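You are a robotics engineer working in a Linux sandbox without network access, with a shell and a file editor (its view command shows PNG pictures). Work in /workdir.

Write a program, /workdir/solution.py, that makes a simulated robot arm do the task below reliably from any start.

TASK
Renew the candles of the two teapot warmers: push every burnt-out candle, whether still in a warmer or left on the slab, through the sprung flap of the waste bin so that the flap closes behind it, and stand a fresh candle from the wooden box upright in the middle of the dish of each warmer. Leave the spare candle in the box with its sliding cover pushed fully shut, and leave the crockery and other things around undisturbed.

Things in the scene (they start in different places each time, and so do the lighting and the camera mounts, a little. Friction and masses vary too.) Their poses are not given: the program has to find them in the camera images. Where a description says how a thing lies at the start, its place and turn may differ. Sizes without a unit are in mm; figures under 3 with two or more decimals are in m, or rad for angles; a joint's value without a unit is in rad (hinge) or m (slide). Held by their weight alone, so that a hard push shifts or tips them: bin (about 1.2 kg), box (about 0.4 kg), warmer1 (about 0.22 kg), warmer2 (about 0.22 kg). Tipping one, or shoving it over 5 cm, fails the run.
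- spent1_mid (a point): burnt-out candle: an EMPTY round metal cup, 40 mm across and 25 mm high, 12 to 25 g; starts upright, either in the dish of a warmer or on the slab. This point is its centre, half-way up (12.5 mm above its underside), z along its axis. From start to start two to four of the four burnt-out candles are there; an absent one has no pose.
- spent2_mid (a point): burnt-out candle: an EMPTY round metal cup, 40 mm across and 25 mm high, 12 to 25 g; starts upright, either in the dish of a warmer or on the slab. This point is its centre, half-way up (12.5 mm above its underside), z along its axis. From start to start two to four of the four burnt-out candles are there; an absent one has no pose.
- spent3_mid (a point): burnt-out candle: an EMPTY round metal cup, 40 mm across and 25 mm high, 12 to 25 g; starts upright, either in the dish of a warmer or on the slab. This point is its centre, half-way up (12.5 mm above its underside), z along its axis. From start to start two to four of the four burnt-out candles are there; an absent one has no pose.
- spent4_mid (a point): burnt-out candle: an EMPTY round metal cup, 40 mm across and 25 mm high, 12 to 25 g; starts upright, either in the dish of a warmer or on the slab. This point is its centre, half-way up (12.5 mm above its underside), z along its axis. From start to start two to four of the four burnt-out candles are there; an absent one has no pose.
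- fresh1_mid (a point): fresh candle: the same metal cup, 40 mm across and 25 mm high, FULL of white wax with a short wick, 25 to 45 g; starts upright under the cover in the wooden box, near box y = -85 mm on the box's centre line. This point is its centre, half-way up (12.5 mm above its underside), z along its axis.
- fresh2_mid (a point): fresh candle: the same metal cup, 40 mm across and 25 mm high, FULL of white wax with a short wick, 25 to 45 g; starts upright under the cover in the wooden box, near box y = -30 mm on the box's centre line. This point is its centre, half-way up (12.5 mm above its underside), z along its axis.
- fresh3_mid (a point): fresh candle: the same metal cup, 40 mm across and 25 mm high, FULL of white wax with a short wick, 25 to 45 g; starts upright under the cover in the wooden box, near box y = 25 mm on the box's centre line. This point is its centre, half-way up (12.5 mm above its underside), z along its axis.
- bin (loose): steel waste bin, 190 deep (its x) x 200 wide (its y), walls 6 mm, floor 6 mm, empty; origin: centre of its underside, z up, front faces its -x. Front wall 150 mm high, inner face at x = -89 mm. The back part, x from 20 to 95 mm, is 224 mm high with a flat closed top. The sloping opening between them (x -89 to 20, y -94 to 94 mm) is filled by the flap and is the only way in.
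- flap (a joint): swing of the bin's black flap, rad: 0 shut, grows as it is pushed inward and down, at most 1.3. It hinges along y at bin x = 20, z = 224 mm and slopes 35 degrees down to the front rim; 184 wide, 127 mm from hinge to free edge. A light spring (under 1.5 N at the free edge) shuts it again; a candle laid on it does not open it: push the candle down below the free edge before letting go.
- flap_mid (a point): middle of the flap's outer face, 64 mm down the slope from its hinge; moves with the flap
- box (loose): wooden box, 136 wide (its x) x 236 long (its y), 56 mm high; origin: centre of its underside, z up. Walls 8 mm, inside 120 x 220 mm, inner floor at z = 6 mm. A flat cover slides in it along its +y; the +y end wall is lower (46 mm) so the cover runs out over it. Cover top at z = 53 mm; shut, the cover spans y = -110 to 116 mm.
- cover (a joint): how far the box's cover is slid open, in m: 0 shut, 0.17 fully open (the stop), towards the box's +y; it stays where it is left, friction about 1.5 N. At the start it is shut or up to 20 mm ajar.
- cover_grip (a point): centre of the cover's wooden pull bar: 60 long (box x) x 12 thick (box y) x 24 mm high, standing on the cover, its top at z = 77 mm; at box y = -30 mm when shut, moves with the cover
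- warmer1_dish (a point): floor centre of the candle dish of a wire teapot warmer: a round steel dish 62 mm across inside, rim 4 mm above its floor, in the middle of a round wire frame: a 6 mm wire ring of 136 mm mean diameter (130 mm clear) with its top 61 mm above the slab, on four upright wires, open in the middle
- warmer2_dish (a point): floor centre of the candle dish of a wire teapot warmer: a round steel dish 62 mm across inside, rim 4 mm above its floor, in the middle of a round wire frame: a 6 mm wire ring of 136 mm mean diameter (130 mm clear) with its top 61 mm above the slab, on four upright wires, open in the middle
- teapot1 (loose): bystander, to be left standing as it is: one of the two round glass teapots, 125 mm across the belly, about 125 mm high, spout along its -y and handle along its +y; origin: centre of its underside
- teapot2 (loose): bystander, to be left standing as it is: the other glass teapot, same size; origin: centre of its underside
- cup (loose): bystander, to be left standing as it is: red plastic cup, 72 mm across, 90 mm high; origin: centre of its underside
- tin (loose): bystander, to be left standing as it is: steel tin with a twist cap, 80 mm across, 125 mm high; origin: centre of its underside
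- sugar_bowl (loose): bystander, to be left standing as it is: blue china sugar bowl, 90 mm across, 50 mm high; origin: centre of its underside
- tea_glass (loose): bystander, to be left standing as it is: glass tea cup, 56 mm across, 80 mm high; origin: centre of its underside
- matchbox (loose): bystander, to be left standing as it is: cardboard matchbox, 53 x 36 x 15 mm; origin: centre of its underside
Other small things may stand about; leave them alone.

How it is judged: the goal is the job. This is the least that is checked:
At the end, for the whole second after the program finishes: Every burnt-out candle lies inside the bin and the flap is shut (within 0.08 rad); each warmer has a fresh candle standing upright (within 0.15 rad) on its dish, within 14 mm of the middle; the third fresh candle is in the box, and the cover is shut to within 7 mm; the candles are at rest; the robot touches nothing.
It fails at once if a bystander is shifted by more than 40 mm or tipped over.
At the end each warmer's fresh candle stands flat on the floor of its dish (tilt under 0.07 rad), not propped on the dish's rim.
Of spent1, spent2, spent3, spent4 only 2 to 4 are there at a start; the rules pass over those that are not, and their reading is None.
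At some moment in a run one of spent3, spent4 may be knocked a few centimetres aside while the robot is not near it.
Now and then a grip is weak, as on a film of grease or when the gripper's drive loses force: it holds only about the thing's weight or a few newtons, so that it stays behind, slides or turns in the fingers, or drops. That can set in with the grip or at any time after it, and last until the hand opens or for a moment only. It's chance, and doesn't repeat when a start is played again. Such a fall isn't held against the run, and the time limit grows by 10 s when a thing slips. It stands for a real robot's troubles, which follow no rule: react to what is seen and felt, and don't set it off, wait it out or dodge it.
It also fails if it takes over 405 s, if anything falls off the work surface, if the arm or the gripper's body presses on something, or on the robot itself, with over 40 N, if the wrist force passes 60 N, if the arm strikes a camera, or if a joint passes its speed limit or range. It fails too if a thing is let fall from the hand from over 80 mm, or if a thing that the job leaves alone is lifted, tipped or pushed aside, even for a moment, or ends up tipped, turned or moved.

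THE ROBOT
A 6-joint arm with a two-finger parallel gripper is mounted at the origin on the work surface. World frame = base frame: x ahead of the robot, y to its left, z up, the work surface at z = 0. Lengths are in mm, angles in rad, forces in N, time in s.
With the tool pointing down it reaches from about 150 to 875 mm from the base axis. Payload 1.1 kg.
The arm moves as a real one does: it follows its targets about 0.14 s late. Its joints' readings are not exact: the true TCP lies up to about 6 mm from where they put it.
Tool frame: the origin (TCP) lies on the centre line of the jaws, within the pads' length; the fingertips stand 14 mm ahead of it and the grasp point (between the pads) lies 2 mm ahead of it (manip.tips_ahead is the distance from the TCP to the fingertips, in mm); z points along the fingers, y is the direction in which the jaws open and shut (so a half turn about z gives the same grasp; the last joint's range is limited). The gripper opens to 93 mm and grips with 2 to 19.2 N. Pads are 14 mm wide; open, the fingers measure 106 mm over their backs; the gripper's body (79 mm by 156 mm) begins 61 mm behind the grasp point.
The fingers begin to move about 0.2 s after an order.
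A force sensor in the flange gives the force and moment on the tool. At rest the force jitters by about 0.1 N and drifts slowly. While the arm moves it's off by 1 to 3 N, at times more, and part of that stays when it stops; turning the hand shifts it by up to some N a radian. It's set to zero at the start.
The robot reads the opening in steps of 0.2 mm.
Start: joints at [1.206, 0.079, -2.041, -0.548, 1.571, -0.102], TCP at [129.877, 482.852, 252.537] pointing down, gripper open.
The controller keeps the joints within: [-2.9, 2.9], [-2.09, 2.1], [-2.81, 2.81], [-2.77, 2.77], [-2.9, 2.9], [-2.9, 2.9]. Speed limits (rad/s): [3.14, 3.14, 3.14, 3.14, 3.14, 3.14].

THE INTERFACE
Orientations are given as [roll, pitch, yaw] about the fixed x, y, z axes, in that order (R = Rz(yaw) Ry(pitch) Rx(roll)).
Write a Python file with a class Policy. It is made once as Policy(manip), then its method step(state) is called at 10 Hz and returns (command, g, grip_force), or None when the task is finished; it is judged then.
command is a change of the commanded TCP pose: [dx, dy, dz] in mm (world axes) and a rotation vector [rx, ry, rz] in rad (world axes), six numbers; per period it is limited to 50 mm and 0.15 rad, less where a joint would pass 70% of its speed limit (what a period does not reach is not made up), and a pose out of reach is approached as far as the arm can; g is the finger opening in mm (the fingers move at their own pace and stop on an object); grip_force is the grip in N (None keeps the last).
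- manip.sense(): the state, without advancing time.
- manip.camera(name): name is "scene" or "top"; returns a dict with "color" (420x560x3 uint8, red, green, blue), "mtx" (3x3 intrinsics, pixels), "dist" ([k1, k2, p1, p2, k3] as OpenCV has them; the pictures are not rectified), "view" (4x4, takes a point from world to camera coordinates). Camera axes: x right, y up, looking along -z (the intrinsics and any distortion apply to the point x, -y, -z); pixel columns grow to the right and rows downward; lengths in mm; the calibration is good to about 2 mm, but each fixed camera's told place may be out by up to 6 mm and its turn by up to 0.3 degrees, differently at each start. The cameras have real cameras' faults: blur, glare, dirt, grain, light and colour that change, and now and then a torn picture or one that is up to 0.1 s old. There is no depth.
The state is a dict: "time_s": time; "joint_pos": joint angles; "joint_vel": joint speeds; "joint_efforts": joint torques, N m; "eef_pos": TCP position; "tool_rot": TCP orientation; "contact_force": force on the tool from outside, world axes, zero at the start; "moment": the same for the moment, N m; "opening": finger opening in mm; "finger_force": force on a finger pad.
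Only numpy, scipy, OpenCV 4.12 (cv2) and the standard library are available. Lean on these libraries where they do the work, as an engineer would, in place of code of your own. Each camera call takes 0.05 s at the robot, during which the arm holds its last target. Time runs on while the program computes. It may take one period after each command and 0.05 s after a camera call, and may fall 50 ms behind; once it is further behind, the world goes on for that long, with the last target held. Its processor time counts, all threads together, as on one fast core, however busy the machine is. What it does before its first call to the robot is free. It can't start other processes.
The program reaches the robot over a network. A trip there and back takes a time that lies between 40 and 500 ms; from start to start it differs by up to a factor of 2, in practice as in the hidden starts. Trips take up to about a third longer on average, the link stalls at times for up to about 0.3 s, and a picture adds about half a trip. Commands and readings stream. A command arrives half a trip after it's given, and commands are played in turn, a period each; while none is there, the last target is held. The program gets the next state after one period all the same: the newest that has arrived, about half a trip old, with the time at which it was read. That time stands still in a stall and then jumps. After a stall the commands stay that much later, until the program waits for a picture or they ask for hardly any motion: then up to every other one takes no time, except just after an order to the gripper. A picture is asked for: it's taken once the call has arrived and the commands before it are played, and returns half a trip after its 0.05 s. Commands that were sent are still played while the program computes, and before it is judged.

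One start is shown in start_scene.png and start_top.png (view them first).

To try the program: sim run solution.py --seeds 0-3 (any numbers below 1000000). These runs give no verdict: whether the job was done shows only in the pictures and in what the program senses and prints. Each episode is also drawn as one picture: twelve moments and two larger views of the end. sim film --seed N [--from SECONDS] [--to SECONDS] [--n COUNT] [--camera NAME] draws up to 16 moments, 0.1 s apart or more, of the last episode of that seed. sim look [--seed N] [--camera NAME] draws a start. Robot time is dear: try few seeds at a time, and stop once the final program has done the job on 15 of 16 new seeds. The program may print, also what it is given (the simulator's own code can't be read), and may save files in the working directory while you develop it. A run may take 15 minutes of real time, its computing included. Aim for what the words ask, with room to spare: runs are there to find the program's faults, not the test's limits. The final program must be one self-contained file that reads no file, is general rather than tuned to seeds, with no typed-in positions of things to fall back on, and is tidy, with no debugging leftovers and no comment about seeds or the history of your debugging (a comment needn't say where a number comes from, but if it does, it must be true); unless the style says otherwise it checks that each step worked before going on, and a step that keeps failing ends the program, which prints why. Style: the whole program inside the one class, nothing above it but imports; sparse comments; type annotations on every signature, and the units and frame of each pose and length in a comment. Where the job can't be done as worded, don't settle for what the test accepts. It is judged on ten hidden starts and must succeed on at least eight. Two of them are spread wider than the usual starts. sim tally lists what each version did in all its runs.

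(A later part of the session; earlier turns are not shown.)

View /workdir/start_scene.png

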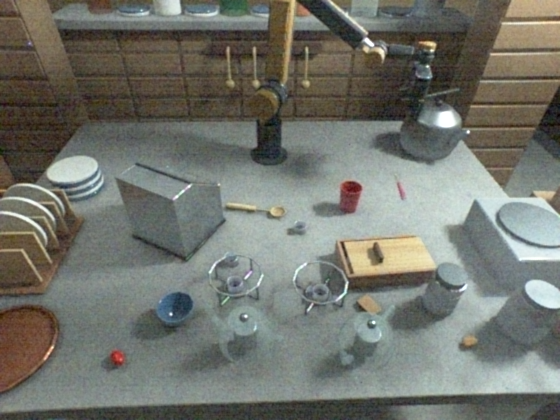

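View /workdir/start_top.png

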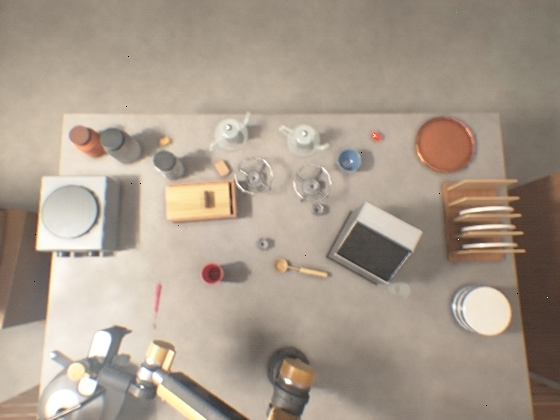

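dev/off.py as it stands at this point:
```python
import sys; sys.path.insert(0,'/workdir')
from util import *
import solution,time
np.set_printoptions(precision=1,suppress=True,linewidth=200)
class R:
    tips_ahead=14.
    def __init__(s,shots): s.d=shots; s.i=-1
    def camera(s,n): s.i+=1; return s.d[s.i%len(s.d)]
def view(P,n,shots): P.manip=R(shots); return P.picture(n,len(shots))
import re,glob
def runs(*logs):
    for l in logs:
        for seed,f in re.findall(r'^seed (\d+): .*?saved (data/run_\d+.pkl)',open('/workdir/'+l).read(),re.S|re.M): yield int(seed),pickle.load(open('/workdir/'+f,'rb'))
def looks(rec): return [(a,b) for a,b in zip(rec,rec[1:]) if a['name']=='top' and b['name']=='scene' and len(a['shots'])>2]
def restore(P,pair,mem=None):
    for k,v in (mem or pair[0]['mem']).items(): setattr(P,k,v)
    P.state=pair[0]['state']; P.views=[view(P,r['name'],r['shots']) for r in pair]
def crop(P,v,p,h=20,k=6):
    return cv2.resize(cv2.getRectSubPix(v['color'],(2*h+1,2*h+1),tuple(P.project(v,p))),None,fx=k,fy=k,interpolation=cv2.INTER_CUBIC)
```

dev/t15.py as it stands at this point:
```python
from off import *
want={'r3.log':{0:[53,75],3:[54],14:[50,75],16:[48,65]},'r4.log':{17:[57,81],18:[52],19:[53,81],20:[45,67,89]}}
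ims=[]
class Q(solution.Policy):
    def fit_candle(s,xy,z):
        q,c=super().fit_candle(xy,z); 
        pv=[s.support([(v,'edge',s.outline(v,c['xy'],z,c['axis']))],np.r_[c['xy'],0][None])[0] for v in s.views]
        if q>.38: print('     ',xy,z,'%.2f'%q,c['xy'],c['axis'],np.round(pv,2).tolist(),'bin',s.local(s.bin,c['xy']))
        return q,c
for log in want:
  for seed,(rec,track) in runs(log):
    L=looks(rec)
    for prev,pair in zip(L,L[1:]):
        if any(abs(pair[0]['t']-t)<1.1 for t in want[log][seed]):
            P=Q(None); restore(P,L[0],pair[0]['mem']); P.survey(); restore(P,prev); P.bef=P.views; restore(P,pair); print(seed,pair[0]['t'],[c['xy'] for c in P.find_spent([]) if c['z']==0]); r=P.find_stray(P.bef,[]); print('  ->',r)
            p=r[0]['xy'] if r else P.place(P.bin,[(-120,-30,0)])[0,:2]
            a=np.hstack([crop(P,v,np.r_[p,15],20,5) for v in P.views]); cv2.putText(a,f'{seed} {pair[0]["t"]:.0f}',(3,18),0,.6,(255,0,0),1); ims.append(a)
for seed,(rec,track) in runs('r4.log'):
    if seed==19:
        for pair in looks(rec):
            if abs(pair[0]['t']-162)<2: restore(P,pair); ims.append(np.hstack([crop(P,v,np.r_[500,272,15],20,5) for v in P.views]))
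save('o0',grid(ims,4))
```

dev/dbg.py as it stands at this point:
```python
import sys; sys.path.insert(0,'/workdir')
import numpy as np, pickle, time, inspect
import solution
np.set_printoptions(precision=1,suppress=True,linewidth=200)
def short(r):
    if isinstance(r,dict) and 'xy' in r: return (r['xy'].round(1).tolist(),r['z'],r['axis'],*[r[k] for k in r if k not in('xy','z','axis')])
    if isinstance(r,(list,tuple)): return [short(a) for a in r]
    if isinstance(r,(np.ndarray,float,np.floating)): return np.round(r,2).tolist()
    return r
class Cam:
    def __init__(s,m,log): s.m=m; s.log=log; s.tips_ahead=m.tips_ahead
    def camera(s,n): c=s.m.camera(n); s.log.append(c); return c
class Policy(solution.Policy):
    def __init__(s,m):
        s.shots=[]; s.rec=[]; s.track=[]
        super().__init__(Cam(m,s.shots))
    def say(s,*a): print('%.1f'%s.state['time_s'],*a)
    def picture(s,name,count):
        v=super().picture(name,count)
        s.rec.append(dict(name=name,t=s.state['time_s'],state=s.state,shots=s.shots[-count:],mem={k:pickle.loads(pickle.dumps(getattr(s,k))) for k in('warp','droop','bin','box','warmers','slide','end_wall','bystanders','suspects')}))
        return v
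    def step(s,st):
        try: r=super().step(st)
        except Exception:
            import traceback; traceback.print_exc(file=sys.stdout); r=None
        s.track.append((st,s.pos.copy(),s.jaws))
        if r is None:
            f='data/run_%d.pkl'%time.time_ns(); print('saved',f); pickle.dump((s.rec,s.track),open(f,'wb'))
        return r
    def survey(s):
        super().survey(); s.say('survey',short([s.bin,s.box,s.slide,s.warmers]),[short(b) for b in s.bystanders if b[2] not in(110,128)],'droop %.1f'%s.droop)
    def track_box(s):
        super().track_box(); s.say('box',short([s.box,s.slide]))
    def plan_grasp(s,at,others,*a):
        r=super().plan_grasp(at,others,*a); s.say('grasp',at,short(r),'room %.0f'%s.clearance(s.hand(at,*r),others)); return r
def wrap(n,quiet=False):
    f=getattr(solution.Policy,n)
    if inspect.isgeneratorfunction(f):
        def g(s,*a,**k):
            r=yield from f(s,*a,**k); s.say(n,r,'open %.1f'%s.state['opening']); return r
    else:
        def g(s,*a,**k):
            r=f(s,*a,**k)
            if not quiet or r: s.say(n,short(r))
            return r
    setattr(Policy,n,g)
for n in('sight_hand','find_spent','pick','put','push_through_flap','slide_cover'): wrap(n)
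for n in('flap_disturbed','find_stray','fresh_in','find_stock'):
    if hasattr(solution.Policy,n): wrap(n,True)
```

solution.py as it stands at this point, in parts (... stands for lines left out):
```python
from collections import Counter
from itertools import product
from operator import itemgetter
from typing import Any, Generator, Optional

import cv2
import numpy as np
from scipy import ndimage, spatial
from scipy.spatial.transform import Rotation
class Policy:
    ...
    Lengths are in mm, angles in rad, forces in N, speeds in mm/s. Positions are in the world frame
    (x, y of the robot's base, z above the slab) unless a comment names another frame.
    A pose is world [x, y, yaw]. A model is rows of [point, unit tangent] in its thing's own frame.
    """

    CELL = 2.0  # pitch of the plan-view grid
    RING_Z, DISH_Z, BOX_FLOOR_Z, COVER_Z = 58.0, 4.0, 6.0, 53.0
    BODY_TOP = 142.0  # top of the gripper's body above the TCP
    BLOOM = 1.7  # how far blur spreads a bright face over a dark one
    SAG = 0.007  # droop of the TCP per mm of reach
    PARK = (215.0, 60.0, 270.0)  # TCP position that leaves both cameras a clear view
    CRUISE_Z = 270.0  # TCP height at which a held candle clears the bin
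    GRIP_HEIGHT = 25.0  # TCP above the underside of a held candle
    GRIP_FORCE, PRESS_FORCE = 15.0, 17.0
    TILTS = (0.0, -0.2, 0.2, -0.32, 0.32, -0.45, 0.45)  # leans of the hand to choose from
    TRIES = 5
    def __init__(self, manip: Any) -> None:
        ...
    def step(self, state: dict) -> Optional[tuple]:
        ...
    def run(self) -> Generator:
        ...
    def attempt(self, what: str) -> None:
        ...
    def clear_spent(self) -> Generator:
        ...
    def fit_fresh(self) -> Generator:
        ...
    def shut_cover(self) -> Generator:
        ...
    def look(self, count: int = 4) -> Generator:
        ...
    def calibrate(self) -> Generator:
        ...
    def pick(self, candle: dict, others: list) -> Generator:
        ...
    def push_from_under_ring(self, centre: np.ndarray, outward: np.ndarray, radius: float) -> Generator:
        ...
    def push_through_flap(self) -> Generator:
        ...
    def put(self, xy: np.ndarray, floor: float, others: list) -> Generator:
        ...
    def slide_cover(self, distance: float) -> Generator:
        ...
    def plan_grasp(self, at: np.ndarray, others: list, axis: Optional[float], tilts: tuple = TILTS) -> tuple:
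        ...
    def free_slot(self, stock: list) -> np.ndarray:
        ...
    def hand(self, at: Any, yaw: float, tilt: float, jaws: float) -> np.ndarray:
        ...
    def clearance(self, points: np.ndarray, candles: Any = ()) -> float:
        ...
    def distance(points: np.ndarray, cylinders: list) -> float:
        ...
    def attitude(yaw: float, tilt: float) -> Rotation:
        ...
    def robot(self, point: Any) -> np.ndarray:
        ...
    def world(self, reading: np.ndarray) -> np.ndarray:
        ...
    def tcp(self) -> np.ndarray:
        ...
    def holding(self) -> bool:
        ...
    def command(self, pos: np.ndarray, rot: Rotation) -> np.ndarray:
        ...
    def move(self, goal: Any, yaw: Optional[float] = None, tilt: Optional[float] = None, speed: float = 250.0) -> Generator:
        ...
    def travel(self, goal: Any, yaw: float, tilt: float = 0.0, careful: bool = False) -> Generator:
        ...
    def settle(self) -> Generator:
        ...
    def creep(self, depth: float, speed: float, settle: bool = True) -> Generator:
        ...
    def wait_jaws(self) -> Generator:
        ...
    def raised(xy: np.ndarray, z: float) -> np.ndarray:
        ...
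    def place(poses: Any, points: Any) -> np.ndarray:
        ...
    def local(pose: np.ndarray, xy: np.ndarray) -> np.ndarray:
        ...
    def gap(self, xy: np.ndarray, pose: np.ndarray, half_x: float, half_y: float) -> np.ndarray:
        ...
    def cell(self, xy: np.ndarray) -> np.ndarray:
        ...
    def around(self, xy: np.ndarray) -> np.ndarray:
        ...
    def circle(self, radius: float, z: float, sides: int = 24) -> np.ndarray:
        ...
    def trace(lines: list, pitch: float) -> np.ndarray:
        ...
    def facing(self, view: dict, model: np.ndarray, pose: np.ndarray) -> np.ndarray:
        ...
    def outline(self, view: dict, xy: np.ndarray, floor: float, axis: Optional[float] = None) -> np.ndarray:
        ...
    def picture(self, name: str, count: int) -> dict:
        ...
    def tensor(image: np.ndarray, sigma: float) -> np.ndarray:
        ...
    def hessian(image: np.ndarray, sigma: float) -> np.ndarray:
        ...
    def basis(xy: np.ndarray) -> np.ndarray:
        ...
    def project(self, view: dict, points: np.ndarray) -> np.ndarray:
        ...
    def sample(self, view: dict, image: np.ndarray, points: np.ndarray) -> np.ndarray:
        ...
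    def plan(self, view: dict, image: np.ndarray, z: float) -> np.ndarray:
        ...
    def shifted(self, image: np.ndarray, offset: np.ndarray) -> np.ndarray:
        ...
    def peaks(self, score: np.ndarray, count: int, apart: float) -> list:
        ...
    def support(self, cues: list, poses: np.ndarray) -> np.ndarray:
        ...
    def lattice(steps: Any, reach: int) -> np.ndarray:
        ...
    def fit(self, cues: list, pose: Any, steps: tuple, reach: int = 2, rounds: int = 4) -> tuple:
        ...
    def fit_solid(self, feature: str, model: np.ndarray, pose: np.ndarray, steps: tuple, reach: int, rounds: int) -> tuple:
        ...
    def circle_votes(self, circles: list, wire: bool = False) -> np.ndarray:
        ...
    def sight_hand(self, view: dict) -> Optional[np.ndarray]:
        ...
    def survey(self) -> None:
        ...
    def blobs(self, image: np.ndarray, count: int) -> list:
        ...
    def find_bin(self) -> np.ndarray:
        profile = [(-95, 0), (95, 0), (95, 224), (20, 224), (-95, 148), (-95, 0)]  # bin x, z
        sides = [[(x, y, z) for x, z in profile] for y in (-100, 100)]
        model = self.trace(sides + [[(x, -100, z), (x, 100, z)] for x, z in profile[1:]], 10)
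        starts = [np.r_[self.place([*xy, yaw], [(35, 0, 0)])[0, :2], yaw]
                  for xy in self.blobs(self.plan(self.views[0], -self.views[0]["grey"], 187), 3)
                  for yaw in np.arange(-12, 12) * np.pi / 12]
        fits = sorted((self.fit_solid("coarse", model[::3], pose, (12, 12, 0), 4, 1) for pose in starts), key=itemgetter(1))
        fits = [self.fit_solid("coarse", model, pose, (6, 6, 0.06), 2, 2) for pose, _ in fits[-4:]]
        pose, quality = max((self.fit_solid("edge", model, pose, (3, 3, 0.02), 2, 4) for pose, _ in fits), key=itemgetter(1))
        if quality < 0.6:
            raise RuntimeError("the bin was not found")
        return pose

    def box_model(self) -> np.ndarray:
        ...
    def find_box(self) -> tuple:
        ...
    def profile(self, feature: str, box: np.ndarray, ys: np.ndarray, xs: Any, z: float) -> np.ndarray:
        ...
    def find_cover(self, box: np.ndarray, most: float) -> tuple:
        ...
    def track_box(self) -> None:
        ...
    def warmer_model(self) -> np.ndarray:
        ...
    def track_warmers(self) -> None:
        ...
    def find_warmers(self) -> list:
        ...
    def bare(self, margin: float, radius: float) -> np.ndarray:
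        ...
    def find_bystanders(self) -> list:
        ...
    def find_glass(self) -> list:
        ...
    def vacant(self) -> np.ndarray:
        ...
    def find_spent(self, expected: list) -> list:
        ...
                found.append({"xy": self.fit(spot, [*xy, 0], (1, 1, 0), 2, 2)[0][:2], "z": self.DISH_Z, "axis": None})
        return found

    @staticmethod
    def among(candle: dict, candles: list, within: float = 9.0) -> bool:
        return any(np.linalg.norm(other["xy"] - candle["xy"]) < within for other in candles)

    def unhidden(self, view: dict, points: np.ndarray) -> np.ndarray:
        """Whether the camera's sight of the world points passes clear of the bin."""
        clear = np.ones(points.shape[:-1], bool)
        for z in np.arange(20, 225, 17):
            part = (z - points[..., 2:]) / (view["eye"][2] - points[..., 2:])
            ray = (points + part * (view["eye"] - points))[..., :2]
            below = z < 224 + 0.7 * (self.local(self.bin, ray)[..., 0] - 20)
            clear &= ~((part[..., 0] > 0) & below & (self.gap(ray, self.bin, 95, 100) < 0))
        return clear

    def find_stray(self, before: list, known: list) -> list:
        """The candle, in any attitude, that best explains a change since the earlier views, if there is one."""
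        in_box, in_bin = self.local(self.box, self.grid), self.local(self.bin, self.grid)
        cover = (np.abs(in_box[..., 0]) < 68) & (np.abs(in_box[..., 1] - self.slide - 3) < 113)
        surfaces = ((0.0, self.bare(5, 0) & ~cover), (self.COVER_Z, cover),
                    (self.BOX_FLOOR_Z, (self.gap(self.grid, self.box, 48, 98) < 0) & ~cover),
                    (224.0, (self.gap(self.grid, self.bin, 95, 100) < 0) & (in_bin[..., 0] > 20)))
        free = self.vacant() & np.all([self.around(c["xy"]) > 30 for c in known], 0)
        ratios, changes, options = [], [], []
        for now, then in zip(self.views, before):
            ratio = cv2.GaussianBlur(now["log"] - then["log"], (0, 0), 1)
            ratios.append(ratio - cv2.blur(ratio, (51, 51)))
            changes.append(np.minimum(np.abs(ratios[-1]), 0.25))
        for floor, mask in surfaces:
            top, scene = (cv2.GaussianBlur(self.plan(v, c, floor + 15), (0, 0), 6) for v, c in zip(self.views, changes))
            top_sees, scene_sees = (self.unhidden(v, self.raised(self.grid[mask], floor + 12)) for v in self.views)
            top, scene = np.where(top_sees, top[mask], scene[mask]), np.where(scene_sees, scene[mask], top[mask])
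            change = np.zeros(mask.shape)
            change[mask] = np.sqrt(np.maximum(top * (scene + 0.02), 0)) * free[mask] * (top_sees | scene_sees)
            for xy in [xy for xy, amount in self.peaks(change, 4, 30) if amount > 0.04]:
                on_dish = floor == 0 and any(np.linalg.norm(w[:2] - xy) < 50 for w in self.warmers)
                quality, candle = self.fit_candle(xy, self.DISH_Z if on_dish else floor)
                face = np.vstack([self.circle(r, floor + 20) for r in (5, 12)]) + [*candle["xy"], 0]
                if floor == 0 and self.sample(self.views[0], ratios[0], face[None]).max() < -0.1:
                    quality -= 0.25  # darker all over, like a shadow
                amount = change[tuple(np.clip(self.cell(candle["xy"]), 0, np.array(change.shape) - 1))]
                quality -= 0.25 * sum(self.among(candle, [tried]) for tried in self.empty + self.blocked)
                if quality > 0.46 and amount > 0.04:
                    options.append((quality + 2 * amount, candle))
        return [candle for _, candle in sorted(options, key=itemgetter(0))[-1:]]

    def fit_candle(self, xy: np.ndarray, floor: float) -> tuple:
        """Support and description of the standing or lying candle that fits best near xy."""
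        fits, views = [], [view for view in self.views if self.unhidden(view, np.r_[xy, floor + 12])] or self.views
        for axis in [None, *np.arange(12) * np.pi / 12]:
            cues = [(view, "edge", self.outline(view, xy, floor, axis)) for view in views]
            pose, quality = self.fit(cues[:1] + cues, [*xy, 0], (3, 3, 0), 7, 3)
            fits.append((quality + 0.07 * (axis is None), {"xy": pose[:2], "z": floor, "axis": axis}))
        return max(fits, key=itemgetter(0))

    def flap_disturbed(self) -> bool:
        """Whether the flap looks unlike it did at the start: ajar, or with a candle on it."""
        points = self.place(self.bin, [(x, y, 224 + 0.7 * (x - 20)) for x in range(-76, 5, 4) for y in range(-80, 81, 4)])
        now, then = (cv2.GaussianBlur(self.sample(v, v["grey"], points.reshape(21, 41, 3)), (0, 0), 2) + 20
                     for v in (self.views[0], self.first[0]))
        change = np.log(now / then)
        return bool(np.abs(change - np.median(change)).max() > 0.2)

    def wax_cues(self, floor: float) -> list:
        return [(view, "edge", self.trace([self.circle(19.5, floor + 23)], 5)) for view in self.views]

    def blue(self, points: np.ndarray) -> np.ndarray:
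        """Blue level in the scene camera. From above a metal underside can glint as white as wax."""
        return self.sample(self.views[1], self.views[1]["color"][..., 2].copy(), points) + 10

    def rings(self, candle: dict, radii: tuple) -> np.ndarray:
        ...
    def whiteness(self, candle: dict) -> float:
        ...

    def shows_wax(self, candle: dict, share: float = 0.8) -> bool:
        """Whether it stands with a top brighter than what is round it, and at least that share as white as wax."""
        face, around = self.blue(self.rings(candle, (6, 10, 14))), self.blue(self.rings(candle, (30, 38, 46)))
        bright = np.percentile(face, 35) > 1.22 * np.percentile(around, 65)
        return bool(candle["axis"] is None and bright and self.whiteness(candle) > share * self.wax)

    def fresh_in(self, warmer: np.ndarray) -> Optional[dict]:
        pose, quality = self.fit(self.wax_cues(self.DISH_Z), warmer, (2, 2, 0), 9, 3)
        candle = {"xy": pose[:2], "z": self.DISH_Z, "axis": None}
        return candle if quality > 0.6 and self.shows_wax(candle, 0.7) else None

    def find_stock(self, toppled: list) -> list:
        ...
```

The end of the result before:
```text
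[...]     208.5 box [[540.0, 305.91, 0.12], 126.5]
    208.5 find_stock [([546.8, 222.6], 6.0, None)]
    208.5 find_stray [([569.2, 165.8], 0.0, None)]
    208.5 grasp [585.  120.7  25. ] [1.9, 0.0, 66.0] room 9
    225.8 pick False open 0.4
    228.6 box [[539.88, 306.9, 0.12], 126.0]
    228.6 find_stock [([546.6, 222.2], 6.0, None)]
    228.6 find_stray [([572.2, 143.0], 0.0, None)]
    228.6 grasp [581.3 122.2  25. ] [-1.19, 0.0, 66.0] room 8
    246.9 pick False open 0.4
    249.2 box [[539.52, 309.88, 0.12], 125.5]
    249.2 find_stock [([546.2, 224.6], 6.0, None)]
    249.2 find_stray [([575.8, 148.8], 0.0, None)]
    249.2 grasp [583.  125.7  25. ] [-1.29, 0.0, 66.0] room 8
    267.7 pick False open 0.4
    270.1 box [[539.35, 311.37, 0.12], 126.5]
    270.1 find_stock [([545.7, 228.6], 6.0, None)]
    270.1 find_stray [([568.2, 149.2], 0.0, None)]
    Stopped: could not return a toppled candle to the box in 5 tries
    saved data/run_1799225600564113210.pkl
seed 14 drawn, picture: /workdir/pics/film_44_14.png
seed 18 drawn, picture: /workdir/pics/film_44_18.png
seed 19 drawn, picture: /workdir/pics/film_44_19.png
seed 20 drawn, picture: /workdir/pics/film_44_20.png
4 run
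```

```bash
cd /workdir; python3 - <<'E'
s=open('dev/dbg.py').read()
s=s.replace("shots=s.shots[-count:],","shots=[dict(s.shots[-1],color=v['color'].round().astype(np.uint8))]*count,")
open('dev/dbg.py','w').write(s)
E
df -h . | tail -1; ls -la data | tail -8; sim film --seed 19 --from 45.5 --to 53 --n 12 --camera top; sim film --seed 20 --from 45 --to 52 --n 12 --camera top
```

View /workdir/pics/film_44_20.png

View /workdir/pics/film_44_19.png

```text
/dev/vda        252G  3.9G   78G   5% /
-rw-r--r-- 1 agent agent  7060749 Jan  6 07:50 s2.pkl
-rw-r--r-- 1 agent agent  7060749 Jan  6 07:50 s3.pkl
-rw-r--r-- 1 agent agent  7060749 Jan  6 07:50 s4.pkl
-rw-r--r-- 1 agent agent  7060749 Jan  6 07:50 s5.pkl
-rw-r--r-- 1 agent agent  7060749 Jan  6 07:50 s6.pkl
-rw-r--r-- 1 agent agent  7060749 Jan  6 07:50 s7.pkl
-rw-r--r-- 1 agent agent  7060749 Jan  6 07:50 s8.pkl
-rw-r--r-- 1 agent agent  7060749 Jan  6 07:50 s9.pkl
picture: /workdir/pics/part_3_19.png
picture: /workdir/pics/part_4_20.png
```

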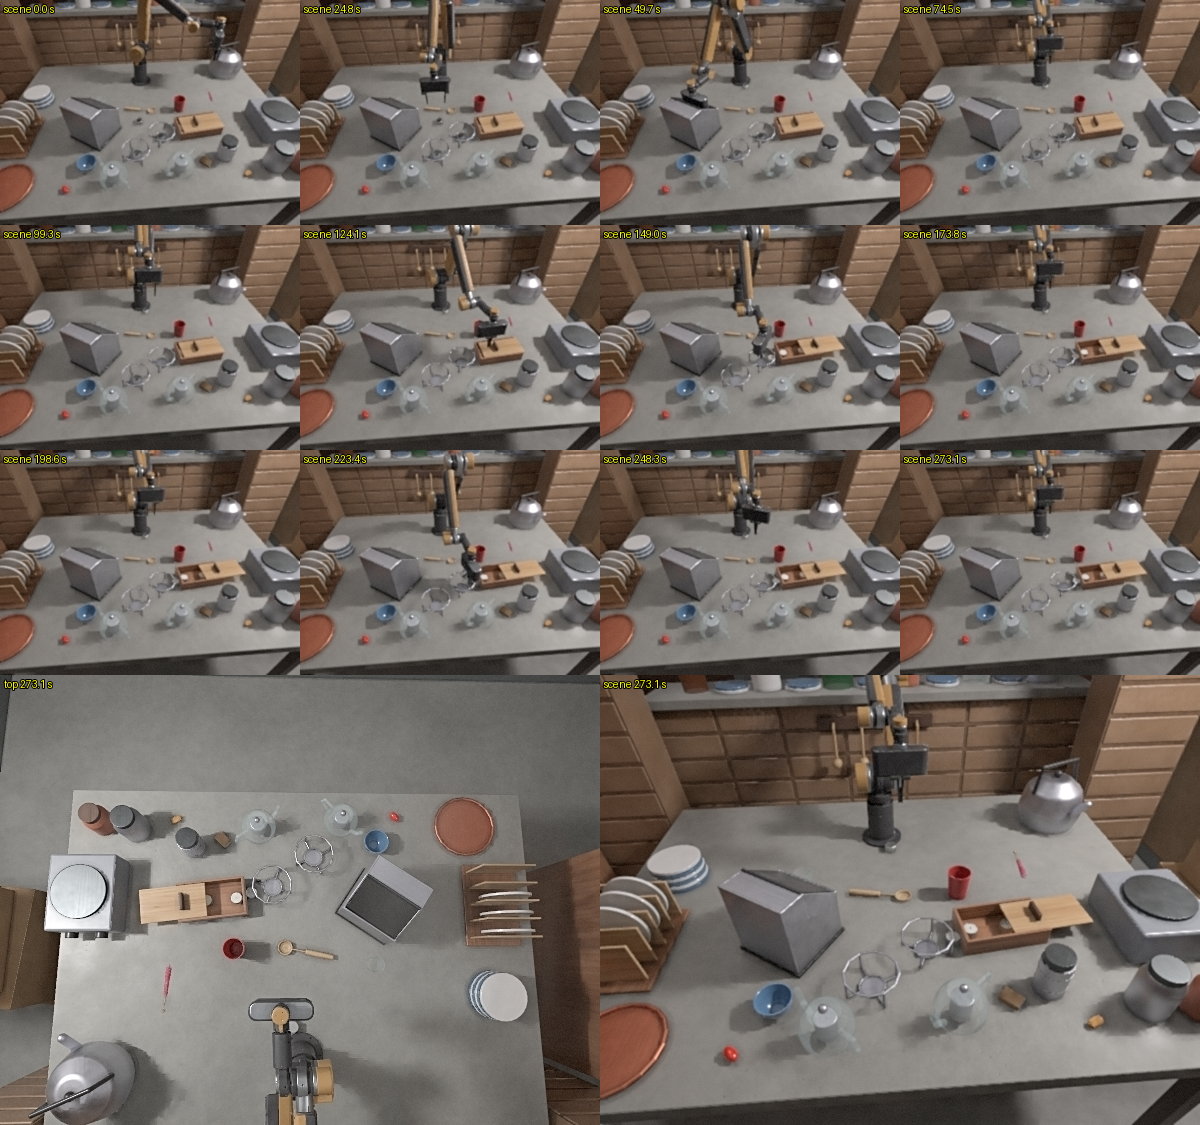

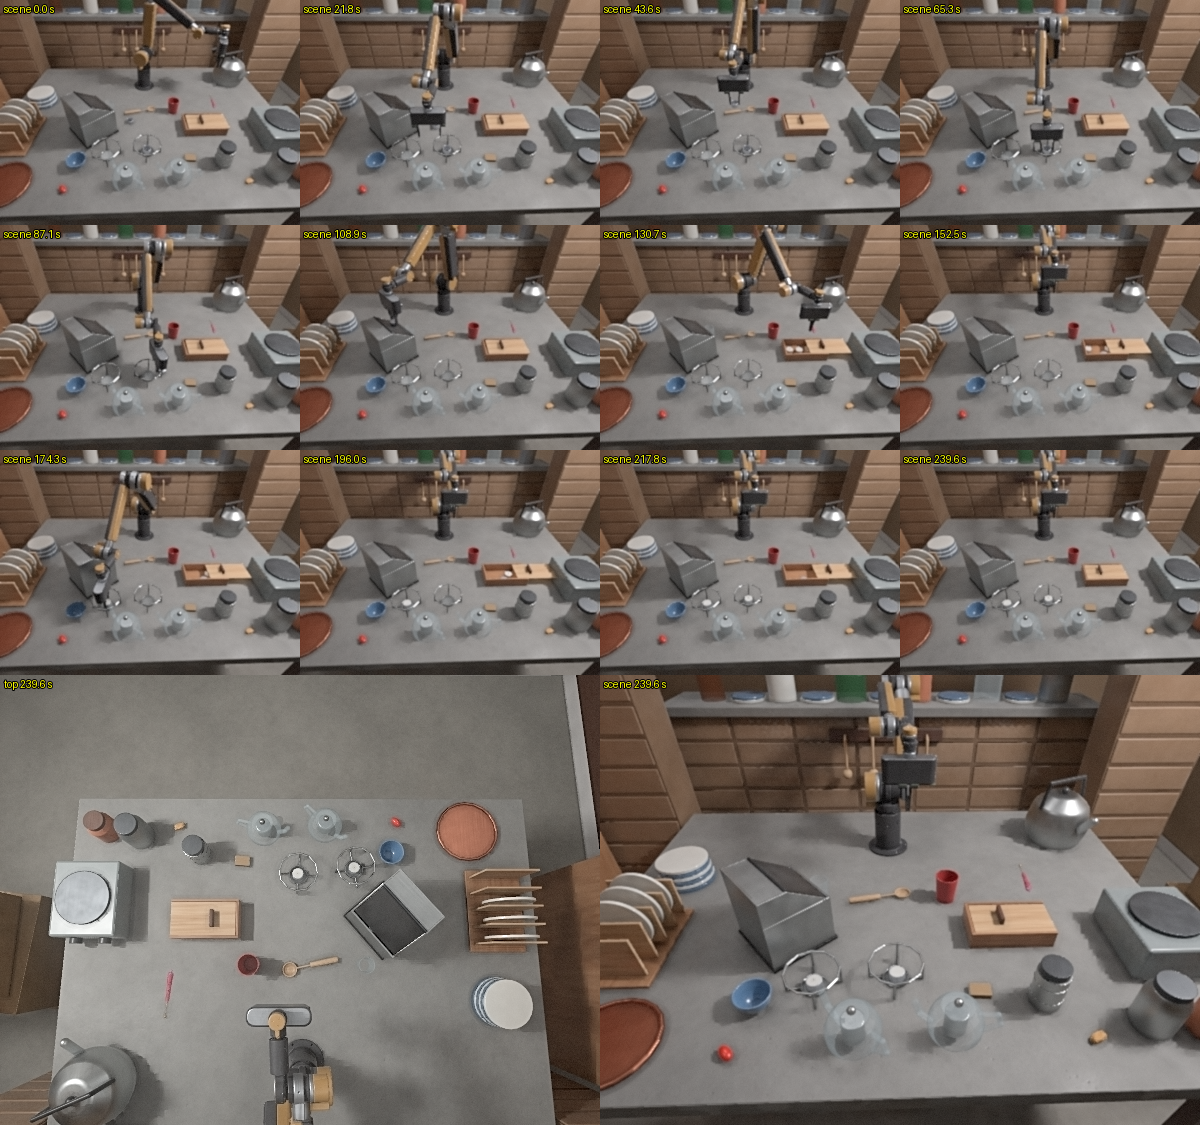

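```bash
cd /workdir; sim film --seed 19 --from 46 --to 47.6 --n 12 --camera top; sim film --seed 14 --from 149 --to 204 --n 4 --camera top; grep -A200 'seed 14:' r6.log | grep -m1 saved
```

View /workdir/pics/part_5_19.png

```bash
cd /workdir/dev; cat > t20.py <<'E'
from off import *
seed,(rec,track)=next(runs('r6.log')); ims=[]
for pair in looks(rec):
    if pair[0]['t']>135:
        P=solution.Policy(None); restore(P,pair); ims.append(np.hstack([crop(P,v,P.place(P.box,[(0,-30,25)])[0],35,5) for v in P.views]))
save('o0',grid(ims,2))
E
python3 t20.py
```

View /workdir/pics/o0.png

```text
picture: /workdir/pics/part_5_19.png
picture: /workdir/pics/part_6_14.png
    saved data/run_1799225538410432884.pkl
```

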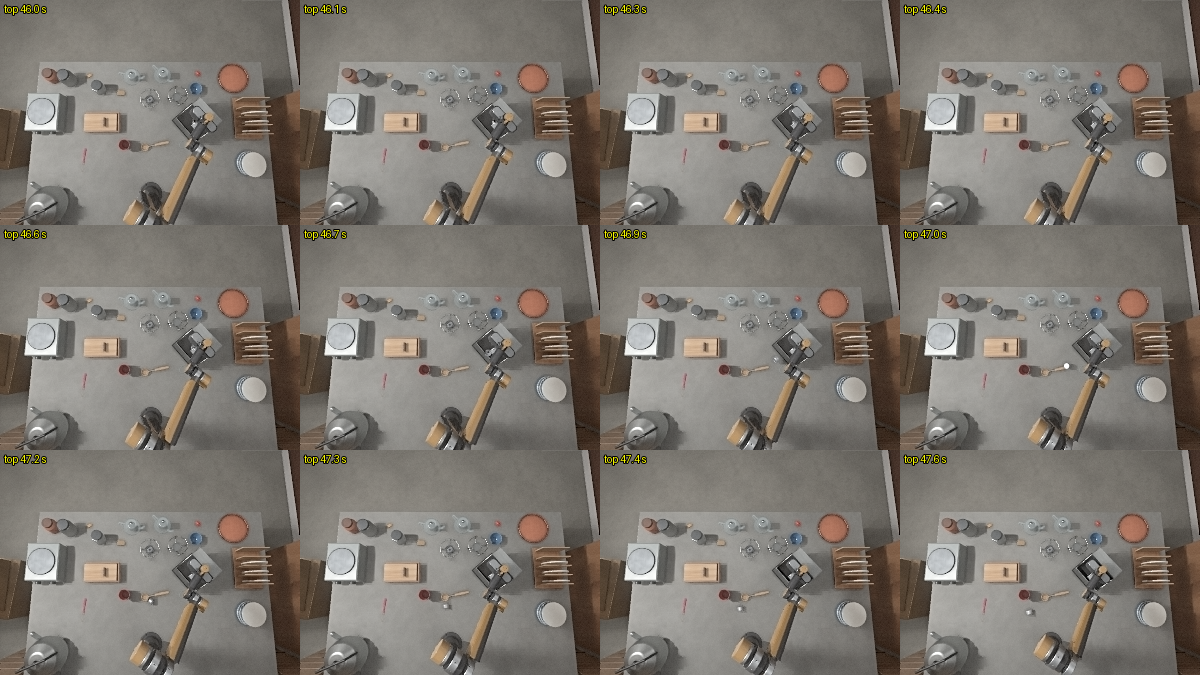

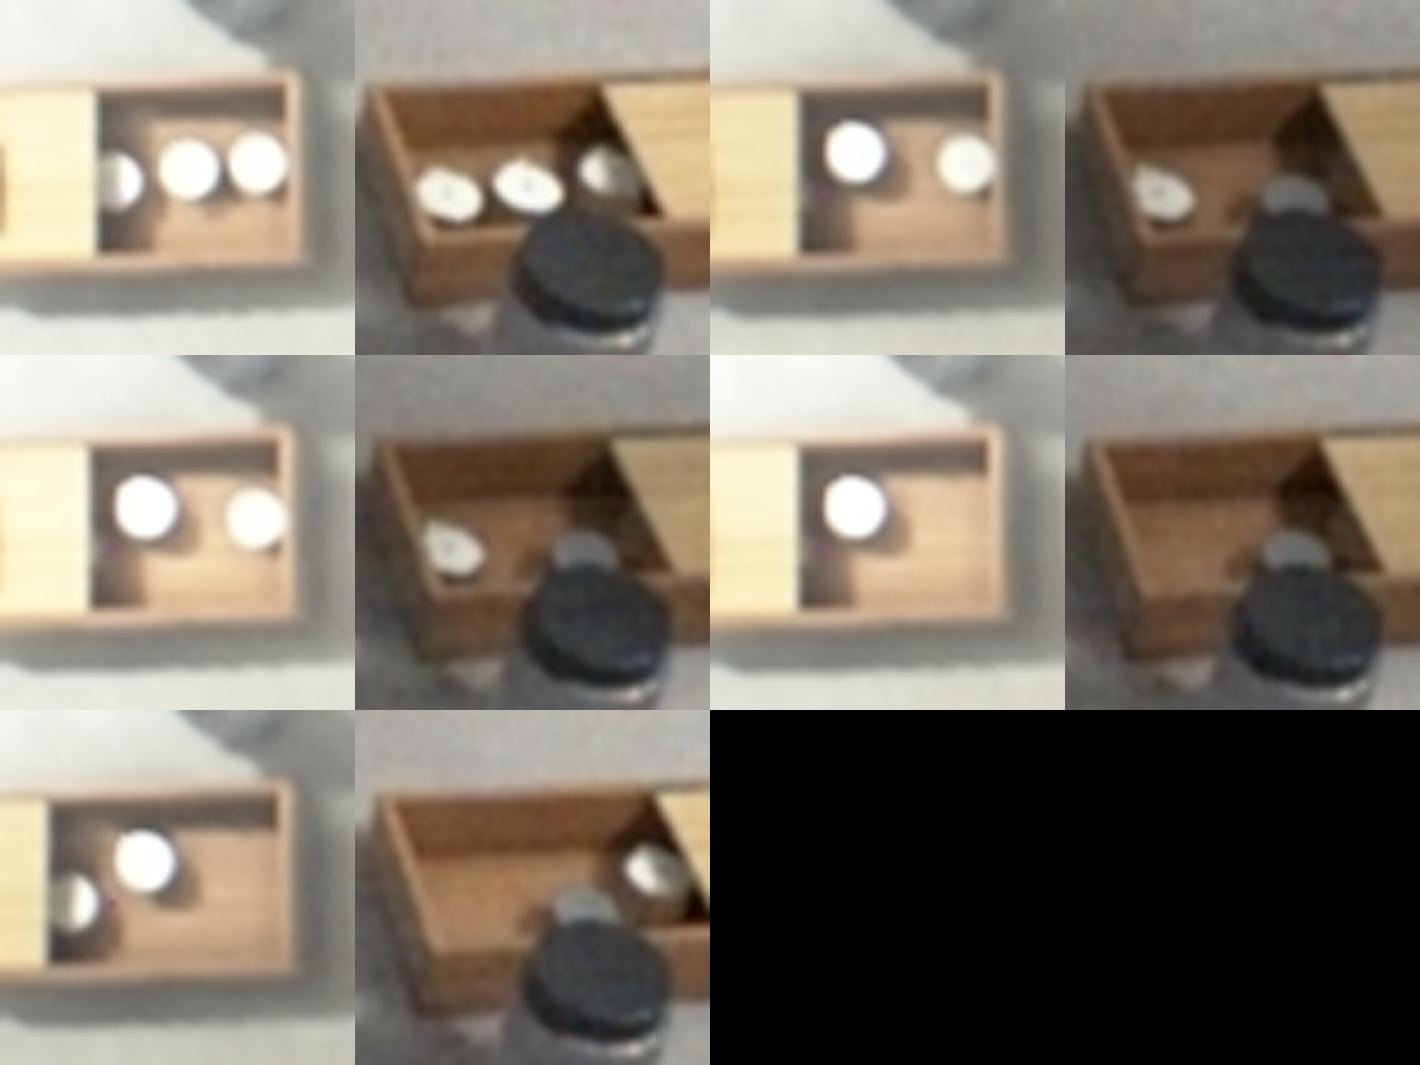

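```bash
cd /workdir && python3 - <<'E'
s=open('solution.py').read()
def rep(a,b):
    global s
    assert s.count(a)==1,(s.count(a),a)
    s=s.replace(a,b)
a=s.index('    def unhidden('); b=s.index('    def find_stray(')
s=s[:a]+'''    def sightlines(self, points: np.ndarray) -> np.ndarray:
        """Which of the [top, scene] cameras to trust for a sheet of world points, as tall things may hide them."""
        solids = [self.place(self.bin, [(x, y, z) for x, z in self.BIN_PROFILE for y in (-100, 100)])]
        solids += [np.r_[self.circle(radius + 6, 0), self.circle(radius + 6, height)] + [*xy, 0]
                   for xy, radius, height in self.bystanders]
        sees = []
        for view in self.views:
            clear = np.ones_like(view["grey"])
            for solid in solids:
                cv2.fillConvexPoly(clear, cv2.convexHull(self.project(view, solid).round().astype(np.int32)), 0)
            sees.append(self.sample(view, clear, points) > 0.5)
        return np.array(sees) | ~np.any(sees, 0)

    def witnesses(self, xy: np.ndarray, floor: float) -> list:
        """The views that show a candle at that place."""
        return list(compress(self.views, self.sightlines(np.array([[[*xy[:2], floor + 20]]])).flat))

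'''+s[b:]
rep('from itertools import product','from itertools import compress, product')
rep('''        profile = [(-95, 0), (95, 0), (95, 224), (20, 224), (-95, 148), (-95, 0)]  # bin x, z
        sides = [[(x, y, z) for x, z in profile] for y in (-100, 100)]
        model = self.trace(sides + [[(x, -100, z), (x, 100, z)] for x, z in profile[1:]], 10)
''','''        sides = [[(x, y, z) for x, z in self.BIN_PROFILE] for y in (-100, 100)]
        model = self.trace(sides + [[(x, -100, z), (x, 100, z)] for x, z in self.BIN_PROFILE[1:]], 10)
''')
rep('''    BODY_TOP =''','''    BIN_PROFILE = ((-95, 0), (95, 0), (95, 224), (20, 224), (-95, 148), (-95, 0))  # x, z in the bin's frame
    BODY_TOP =''')
rep('''            top_sees, scene_sees = (self.unhidden(v, self.raised(self.grid[mask], floor + 12)) for v in self.views)
            top, scene = np.where(top_sees, top[mask], scene[mask]), np.where(scene_sees, scene[mask], top[mask])
            change = np.zeros(mask.shape)
            change[mask] = np.sqrt(np.maximum(top * (scene + 0.02), 0)) * free[mask] * (top_sees | scene_sees)
''','''            top, scene = np.where(self.sightlines(self.raised(self.grid, floor + 20)), [top, scene], [scene, top])
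            change = np.where(free & mask, np.sqrt(np.maximum(top * (scene + 0.02), 0)), 0)
''')
rep('''[], [view for view in self.views if self.unhidden(view, np.r_[xy, floor + 12])] or self.views''','''[], self.witnesses(xy, floor)''')
rep('''    def wax_cues(self, floor: float) -> list:
        return [(view, "edge", self.trace([self.circle(19.5, floor + 23)], 5)) for view in self.views]
''','''    def wax_cues(self, views: list, floor: float) -> list:
        return [(view, "edge", self.trace([self.circle(19.5, floor + 23)], 5)) for view in views]
''')
rep('''        face, around = self.blue(''','''        if self.witnesses(candle["xy"], candle["z"])[-1]["name"] != "scene":
            return candle["axis"] is None
        face, around = self.blue(''')
rep('''        pose, quality = self.fit(self.wax_cues(self.DISH_Z), warmer, (2, 2, 0), 9, 3)
        candle = {"xy": pose[:2], "z": self.DISH_Z, "axis": None}
        return candle if quality > 0.6 and self.shows_wax(candle, 0.7) else None
''','''        return self.fresh_at(warmer, self.DISH_Z, 18, 0.7)
''')
a=s.index('    def wax_cues('); b=s.index('    def blue(')
s=s[:a]+s[b:]
a=s.index('    def fresh_in(')
s=s[:a]+'''    def wax_cues(self, views: list, floor: float) -> list:
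        return [(view, "edge", self.trace([self.circle(19.5, floor + 23)], 5)) for view in views]

    def fresh_near(self, xy: np.ndarray, floor: float, reach: int, share: float) -> Optional[dict]:
        """The upright fresh candle within that reach of xy, if there is one."""
        views = self.witnesses(xy, floor)
        pose, quality = self.fit(self.wax_cues(views, floor), [*xy[:2], 0], (2, 2, 0), reach // 2, 3)
        candle = {"xy": pose[:2], "z": floor, "axis": None}
        return candle if quality > (0.55 if len(views) == 2 else 0.9) and self.shows_wax(candle, share) else None

    def fresh_in(self, warmer: np.ndarray) -> Optional[dict]:
        return self.fresh_near(warmer, self.DISH_Z, 18, 0.7)

    def find_stock(self, toppled: list) -> list:
        """Upright fresh candles in the uncovered part of the box."""
        spots = [(x, y, 0) for x in range(-39, 40, 3) for y in range(-94, int(self.slide) - 128, 3)]  # box frame
        if not spots:
            return []
        poses, found = self.place(self.box, spots), []
        scores = np.average([self.support([cue], poses) for cue in self.wax_cues(self.views, self.BOX_FLOOR_Z)], 0,
                            self.sightlines(poses[None] + [0, 0, self.BOX_FLOOR_Z + 20])[:, 0])
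        while scores.max() > 0.5:
            best = poses[scores.argmax()]
            candle = self.fresh_near(best, self.BOX_FLOOR_Z, 2, 0.78)
            if candle and not self.among(candle, toppled, 25):
                found.append(candle)
            scores[np.linalg.norm(poses - best, axis=1) < 38] = 0
        return found
'''
open('solution.py','w').write(s)
E
cat > dev/t21.py <<'E'
from off import *
emp=[];full=[];bx=[];bxe=[]
for seed,(rec,track) in runs(*sys.argv[1:]):
    P=solution.Policy(None); L=looks(rec); o=[]
    for pair in L[1:]:
        if pair[0]['t']<90: continue
        restore(P,pair); P.slide=P.find_cover(P.box,185)[0]; P.wax=0
        for w in P.warmers:
            q=[P.fit(P.wax_cues(v,4),w,(2,2,0),9,3)[1] for v in (P.views,P.views[:1])]
            (full if P.fresh_in(w) else emp).append((*np.round(q,2),len(P.witnesses(w,4)),seed,int(pair[0]['t'])))
        if P.slide>100:
            st=P.find_stock([]); o.append(len(st))
            spots=P.place(P.box,[(x,y,0) for x in range(-39,40,2) for y in range(-94,int(P.slide)-128,2)]); sc=P.support(P.wax_cues(P.views[:1],6),spots)
            for c in st:
                m=np.linalg.norm(spots[:,:2]-c['xy'],axis=1); bx.append((round(sc[m<38].max(),2),len(P.witnesses(c['xy'],6)),seed)); sc[m<38]=0
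            bxe.append((round(sc.max(),2),seed,int(pair[0]['t'])))
    print(seed,o)
f=lambda l:[tuple(map(float,a)) for a in l]
print('empty',f(sorted(emp,key=lambda a:-a[1])[:14])); print('full',f(sorted(full,key=lambda a:a[1])[:8]),f(sorted(full)[:4])); print('box',f(sorted(bx)[:8])); print('box empty',f(sorted(bxe)[-10:])); print('hidden',f([a for a in emp+full if a[2]<2]),f([a for a in bx if a[1]<2]))
E
cd dev; python3 t21.py r1.log r2.log r3.log r4.log r5.log;  python3 t15.py | grep -v '^     '; cat capture.py
```

```text
4 [2, 1, 0]
1 [2, 2, 1, 0]
2 [2, 1, 0]
9 [2, 1, 0]
11 [2, 1, 0]
0 [2, 1, 1, 0]
3 []
14 []
16 []
17 [2, 1, 1, 0]
18 []
19 [2, 2, 1, 0]
20 [2, 1, 0]
100 [2, 1, 0]
101 [2, 1, 0]
102 [2, 1, 0]
103 [2, 1, 0]
empty [(0.86, 1.31, 2.0, 19.0, 105.0), (0.83, 1.08, 2.0, 17.0, 105.0), (0.44, 0.98, 2.0, 102.0, 131.0), (0.44, 0.97, 2.0, 102.0, 114.0), (0.42, 0.97, 2.0, 102.0, 155.0), (0.35, 0.96, 2.0, 4.0, 97.0), (0.35, 0.96, 2.0, 4.0, 120.0), (0.34, 0.9, 2.0, 19.0, 105.0), (0.4, 0.9, 2.0, 103.0, 124.0), (0.4, 0.9, 2.0, 103.0, 140.0), (0.4, 0.9, 2.0, 103.0, 162.0), (0.34, 0.89, 2.0, 19.0, 128.0), (0.34, 0.89, 2.0, 19.0, 145.0), (0.34, 0.89, 2.0, 19.0, 162.0)]
full [(1.35, 1.01, 2.0, 9.0, 176.0), (1.35, 1.03, 2.0, 9.0, 155.0), (1.35, 1.05, 2.0, 9.0, 205.0), (1.36, 1.1, 2.0, 9.0, 193.0), (1.33, 1.21, 2.0, 11.0, 173.0), (1.34, 1.22, 2.0, 11.0, 156.0), (1.58, 1.37, 2.0, 11.0, 137.0), (1.48, 1.39, 2.0, 0.0, 198.0)] [(1.33, 1.21, 2.0, 11.0, 173.0), (1.34, 1.22, 2.0, 11.0, 156.0), (1.35, 1.01, 2.0, 9.0, 176.0), (1.35, 1.03, 2.0, 9.0, 155.0)]
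box [(0.91, 2.0, 11.0), (1.0, 2.0, 11.0), (1.1, 2.0, 11.0), (1.17, 2.0, 9.0), (1.24, 2.0, 9.0), (1.46, 2.0, 9.0), (1.61, 2.0, 103.0), (1.64, 2.0, 103.0)]
box empty [(0.73, 100.0, 161.0), (0.75, 17.0, 146.0), (0.76, 100.0, 115.0), (0.76, 100.0, 138.0), (0.78, 19.0, 205.0), (0.8, 19.0, 162.0), (0.8, 19.0, 184.0), (0.81, 101.0, 103.0), (0.82, 1.0, 128.0), (0.86, 19.0, 145.0)]
hidden [] []
0 52.9667 []
  -> [{'xy': array([ 521.5, -200.5]), 'z': 0.0, 'axis': None}]
0 75.15 [array([ 424. , -264.5])]
  -> [{'xy': array([ 426. , -293.2]), 'z': 0.0, 'axis': None}]
3 54.4917 []
  -> [{'xy': array([  66.2, -573. ]), 'z': 0.0, 'axis': None}]
14 50.1583 []
  -> [{'xy': array([474. ,  33.5]), 'z': 0.0, 'axis': None}]
14 75.4917 []
  -> [{'xy': array([ 386.2, -375.2]), 'z': 0.0, 'axis': None}]
16 48.175 [array([469.5, 104. ])]
  -> [{'xy': array([421.8, 101.8]), 'z': 0.0, 'axis': None}]
16 65.2583 []
  -> [{'xy': array([480.2, 126.5]), 'z': 0.0, 'axis': None}]
17 57.2583 [array([ 413.5, -210.5])]
  -> [{'xy': array([ 421.5, -239. ]), 'z': 0.0, 'axis': None}]
17 80.8083 [array([281.5, -89.5])]
  -> [{'xy': array([278.2, -93.2]), 'z': 0.0, 'axis': None}]
18 52.0833 [array([403. ,  82.5])]
  -> [{'xy': array([ 404. , -355.2]), 'z': 0.0, 'axis': np.float64(2.356194490192345)}]
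19 53.05 []
  -> [{'xy': array([261.8, -55.2]), 'z': 0.0, 'axis': None}]
19 80.725 []
  -> [{'xy': array([ 338.8, -150.8]), 'z': 0.0, 'axis': None}]
20 45.2083 [array([461., -26.])]
  -> []
20 67.025 []
  -> [{'xy': array([ 289. , -110.8]), 'z': 0.0, 'axis': None}]
20 89.1917 []
  -> [{'xy': array([ 368.5, -259.8]), 'z': 0.0, 'axis': np.float64(1.3089969389957472)}]
import numpy as np, pickle, time, os
class Policy:
    def __init__(self, manip):
        self.m=manip
    def step(self, state):
        d={'state':state}
        for n in ('top','scene'):
            d[n]=[]
            for i in range(5):
                d[n].append(self.m.camera(n))
        f='data/cap_%d.pkl'%time.time_ns()
        print(f,state['eef_pos'],self.m.sense()['time_s'], [np.linalg.inv(d[n][0]['view'])[:3,3].round() for n in ('top','scene')])
        pickle.dump(d,open(f,'wb'))
        return None
```

```bash
cd /workdir/dev; cat > t22.py <<'E'
from off import *
emp=[];full=[];bx=[];bxe=[]
def ft(P,xy,z):
    v=P.views[0]; b=v['color'][...,2].copy(); c=dict(xy=xy[:2],z=z)
    f=P.sample(v,b,P.rings(c,(6,10,14)))+10; a=P.sample(v,b,P.rings(c,(30,38,46)))+10; n=P.sample(v,b,P.rings(c,(26,29)))+10
    return tuple(round(float(x),2) for x in (np.percentile(f,35)/np.percentile(a,65),np.percentile(f,35)/np.percentile(n,35),np.percentile(f,35)))
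for seed,(rec,track) in runs(*sys.argv[1:]):
    P=solution.Policy(None); L=looks(rec); o=[]
    for pair in L[1:]:
        if pair[0]['t']<110: continue
        restore(P,pair); P.slide=P.find_cover(P.box,185)[0]; P.wax=0
        for w in P.warmers:
            p=P.fit(P.wax_cues(P.views[:1],4),w,(2,2,0),9,3)[0]
            (full if P.fresh_in(w) else emp).append((*ft(P,p,4),seed))
        if P.slide>100:
            st=P.find_stock([])
            spots=P.place(P.box,[(x,y,0) for x in range(-39,40,2) for y in range(-94,int(P.slide)-128,2)]); sc=P.support(P.wax_cues(P.views[:1],6),spots)
            for c in st:
                m=np.linalg.norm(spots[:,:2]-c['xy'],axis=1); bx.append((*ft(P,c['xy'],6),seed)); sc[m<38]=0
            if sc.max()>.55: bxe.append((*ft(P,spots[sc.argmax()],6),seed))
for k in(0,1):
    for n,l,sg in(('empty',emp,-1),('full',full,1),('boxempty',bxe,-1),('box',bx,1)): print(k,n,sorted(l,key=lambda a:sg*a[k])[:6])
E
python3 t22.py r1.log r2.log r3.log r4.log r5.log
```

```text
0 empty [(1.22, 1.22, 229.3, 102), (1.21, 1.29, 174.76, 4), (1.21, 1.25, 218.29, 20), (1.21, 1.22, 230.05, 102), (1.21, 1.22, 232.32, 102), (1.2, 1.29, 188.58, 20)]
0 full [(1.07, 1.13, 264.75, 9), (1.08, 1.15, 264.94, 9), (1.08, 1.16, 265.0, 9), (1.08, 1.14, 264.77, 9), (1.08, 1.15, 264.49, 11), (1.09, 1.16, 264.18, 11)]
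0 boxempty [(1.06, 1.09, 155.35, 1), (1.03, 1.42, 154.89, 103), (1.0, 1.54, 114.93, 2), (1.0, 1.53, 152.48, 103), (0.98, 1.55, 116.94, 2), (0.79, 0.88, 183.96, 11)]
0 box [(1.14, 1.18, 263.5, 11), (1.19, 1.31, 263.66, 11), (1.2, 1.2, 262.98, 11), (1.3, 1.39, 263.05, 9), (1.39, 1.43, 262.67, 9), (1.55, 1.68, 255.63, 101)]
1 empty [(1.21, 1.29, 174.76, 4), (1.2, 1.29, 188.58, 20), (1.13, 1.27, 210.37, 20), (1.14, 1.26, 239.94, 20), (1.21, 1.25, 218.29, 20), (1.17, 1.25, 240.74, 20)]
1 full [(1.07, 1.13, 264.75, 9), (1.08, 1.14, 264.77, 9), (1.08, 1.15, 264.94, 9), (1.08, 1.15, 264.49, 11), (1.08, 1.16, 265.0, 9), (1.09, 1.16, 264.18, 11)]
1 boxempty [(0.98, 1.55, 116.94, 2), (1.0, 1.54, 114.93, 2), (0.77, 1.53, 143.58, 103), (1.0, 1.53, 152.48, 103), (1.03, 1.42, 154.89, 103), (0.7, 1.16, 129.29, 0)]
1 box [(1.14, 1.18, 263.5, 11), (1.2, 1.2, 262.98, 11), (1.19, 1.31, 263.66, 11), (1.3, 1.39, 263.05, 9), (1.39, 1.43, 262.67, 9), (1.55, 1.68, 255.63, 101)]
```

```bash
cd /workdir && python3 - <<'E'
s=open('solution.py').read()
def rep(a,b):
    global s
    assert s.count(a)==1,(s.count(a),a)
    s=s.replace(a,b)
a=s.index('    def blue('); b=s.index('    def wax_cues(')
s=s[:a]+'''    def blue(self, view: dict, candle: dict, radii: tuple) -> np.ndarray:
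        """Blue level on circles about the candle's top."""
        points = np.array([self.circle(radius, candle["z"] + 23) for radius in radii]) + [*candle["xy"], 0]
        return self.sample(view, view["color"][..., 2] + 10, points)

    def whiteness(self, candle: dict) -> float:
        """Brightness of the candle's top over that of the slab, in the scene camera."""
        scene = self.views[1]
        slab = self.plan(scene, scene["color"][..., 2] + 10, 0)[self.ahead]
        return float(np.median(self.blue(scene, candle, (9, 12, 14))) / np.median(slab))

    def shows_wax(self, candle: dict, share: float = 0.8) -> bool:
        """Whether it stands with its top at least that share as white as wax.

        From above a metal underside can glint white too, so the scene camera decides if it can.
        """
        view = self.witnesses(candle["xy"], candle["z"])[-1]
        face = np.percentile(self.blue(view, candle, (6, 10, 14)), 35)
        around = np.percentile(self.blue(view, candle, (30, 38, 46)), 65)
        if view["name"] == "scene":
            white = face > 1.22 * around and self.whiteness(candle) > share * self.wax
        else:
            white = face > min(1.3 * around, 255)
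        return candle["axis"] is None and bool(white)

'''+s[b:]
rep('quality > (0.55 if len(views) == 2 else 0.9) and','quality > 0.55 and')
open('solution.py','w').write(s)
E
cat > dev/t23.py <<'E'
from off import *
class T(solution.Policy):
    def sightlines(s,p): r=np.ones((2,)+p.shape[:2],bool); r[1]=False; return r
n=0
for seed,(rec,track) in runs(*sys.argv[1:]):
    P=solution.Policy(None); Q=T(None)
    for pair in looks(rec)[1:]:
        if pair[0]['t']<90: continue
        o=[]
        for X in(P,Q):
            restore(X,pair); X.slide=X.find_cover(X.box,185)[0]
            o.append(([X.fresh_in(w) is not None for w in X.warmers],len(X.find_stock([]))))
        n+=1
        if o[0]!=o[1]: print(seed,pair[0]['t'],o)
print(n)
E
cd dev; python3 t23.py r1.log r2.log r3.log r4.log r5.log; cd ..; sim run dev/capture.py --seeds 200-239 > cap2.log 2>&1; tail -5 cap2.log; head -5 cap2.log
```

```text
1 114.3667 [([False, False], 2), ([False, True], 2)]
1 128.0167 [([False, False], 2), ([False, True], 2)]
1 149.7167 [([True, False], 1), ([True, True], 1)]
0 198.1167 [([True, True], 0), ([True, False], 0)]
0 215.55 [([True, True], 0), ([True, False], 0)]
84
seed 239: ran (6.62 s)
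  peaks (forces smoothed over 0.04 s; joint_speed as a share of its limit): {'wrist_N': 0.01, 'joint_speed': 0.0}
  printed:
    data/cap_1799225926205102180.pkl [129.6580196  482.27609197 251.57593506] 5.1667 [array([ 362.,    6., 1279.]), array([1273.,  -14.,  773.])]
40 run
seed 200: ran (4.42 s)
  peaks (forces smoothed over 0.04 s; joint_speed as a share of its limit): {'wrist_N': 0.01, 'joint_speed': 0.0}
  printed:
    data/cap_1799225838221297604.pkl [129.65960029 482.27402073 251.57518157] 3.0167 [array([ 354.,   41., 1301.]), array([1279.,   -7.,  808.])]
seed 201: ran (5.86 s)
```

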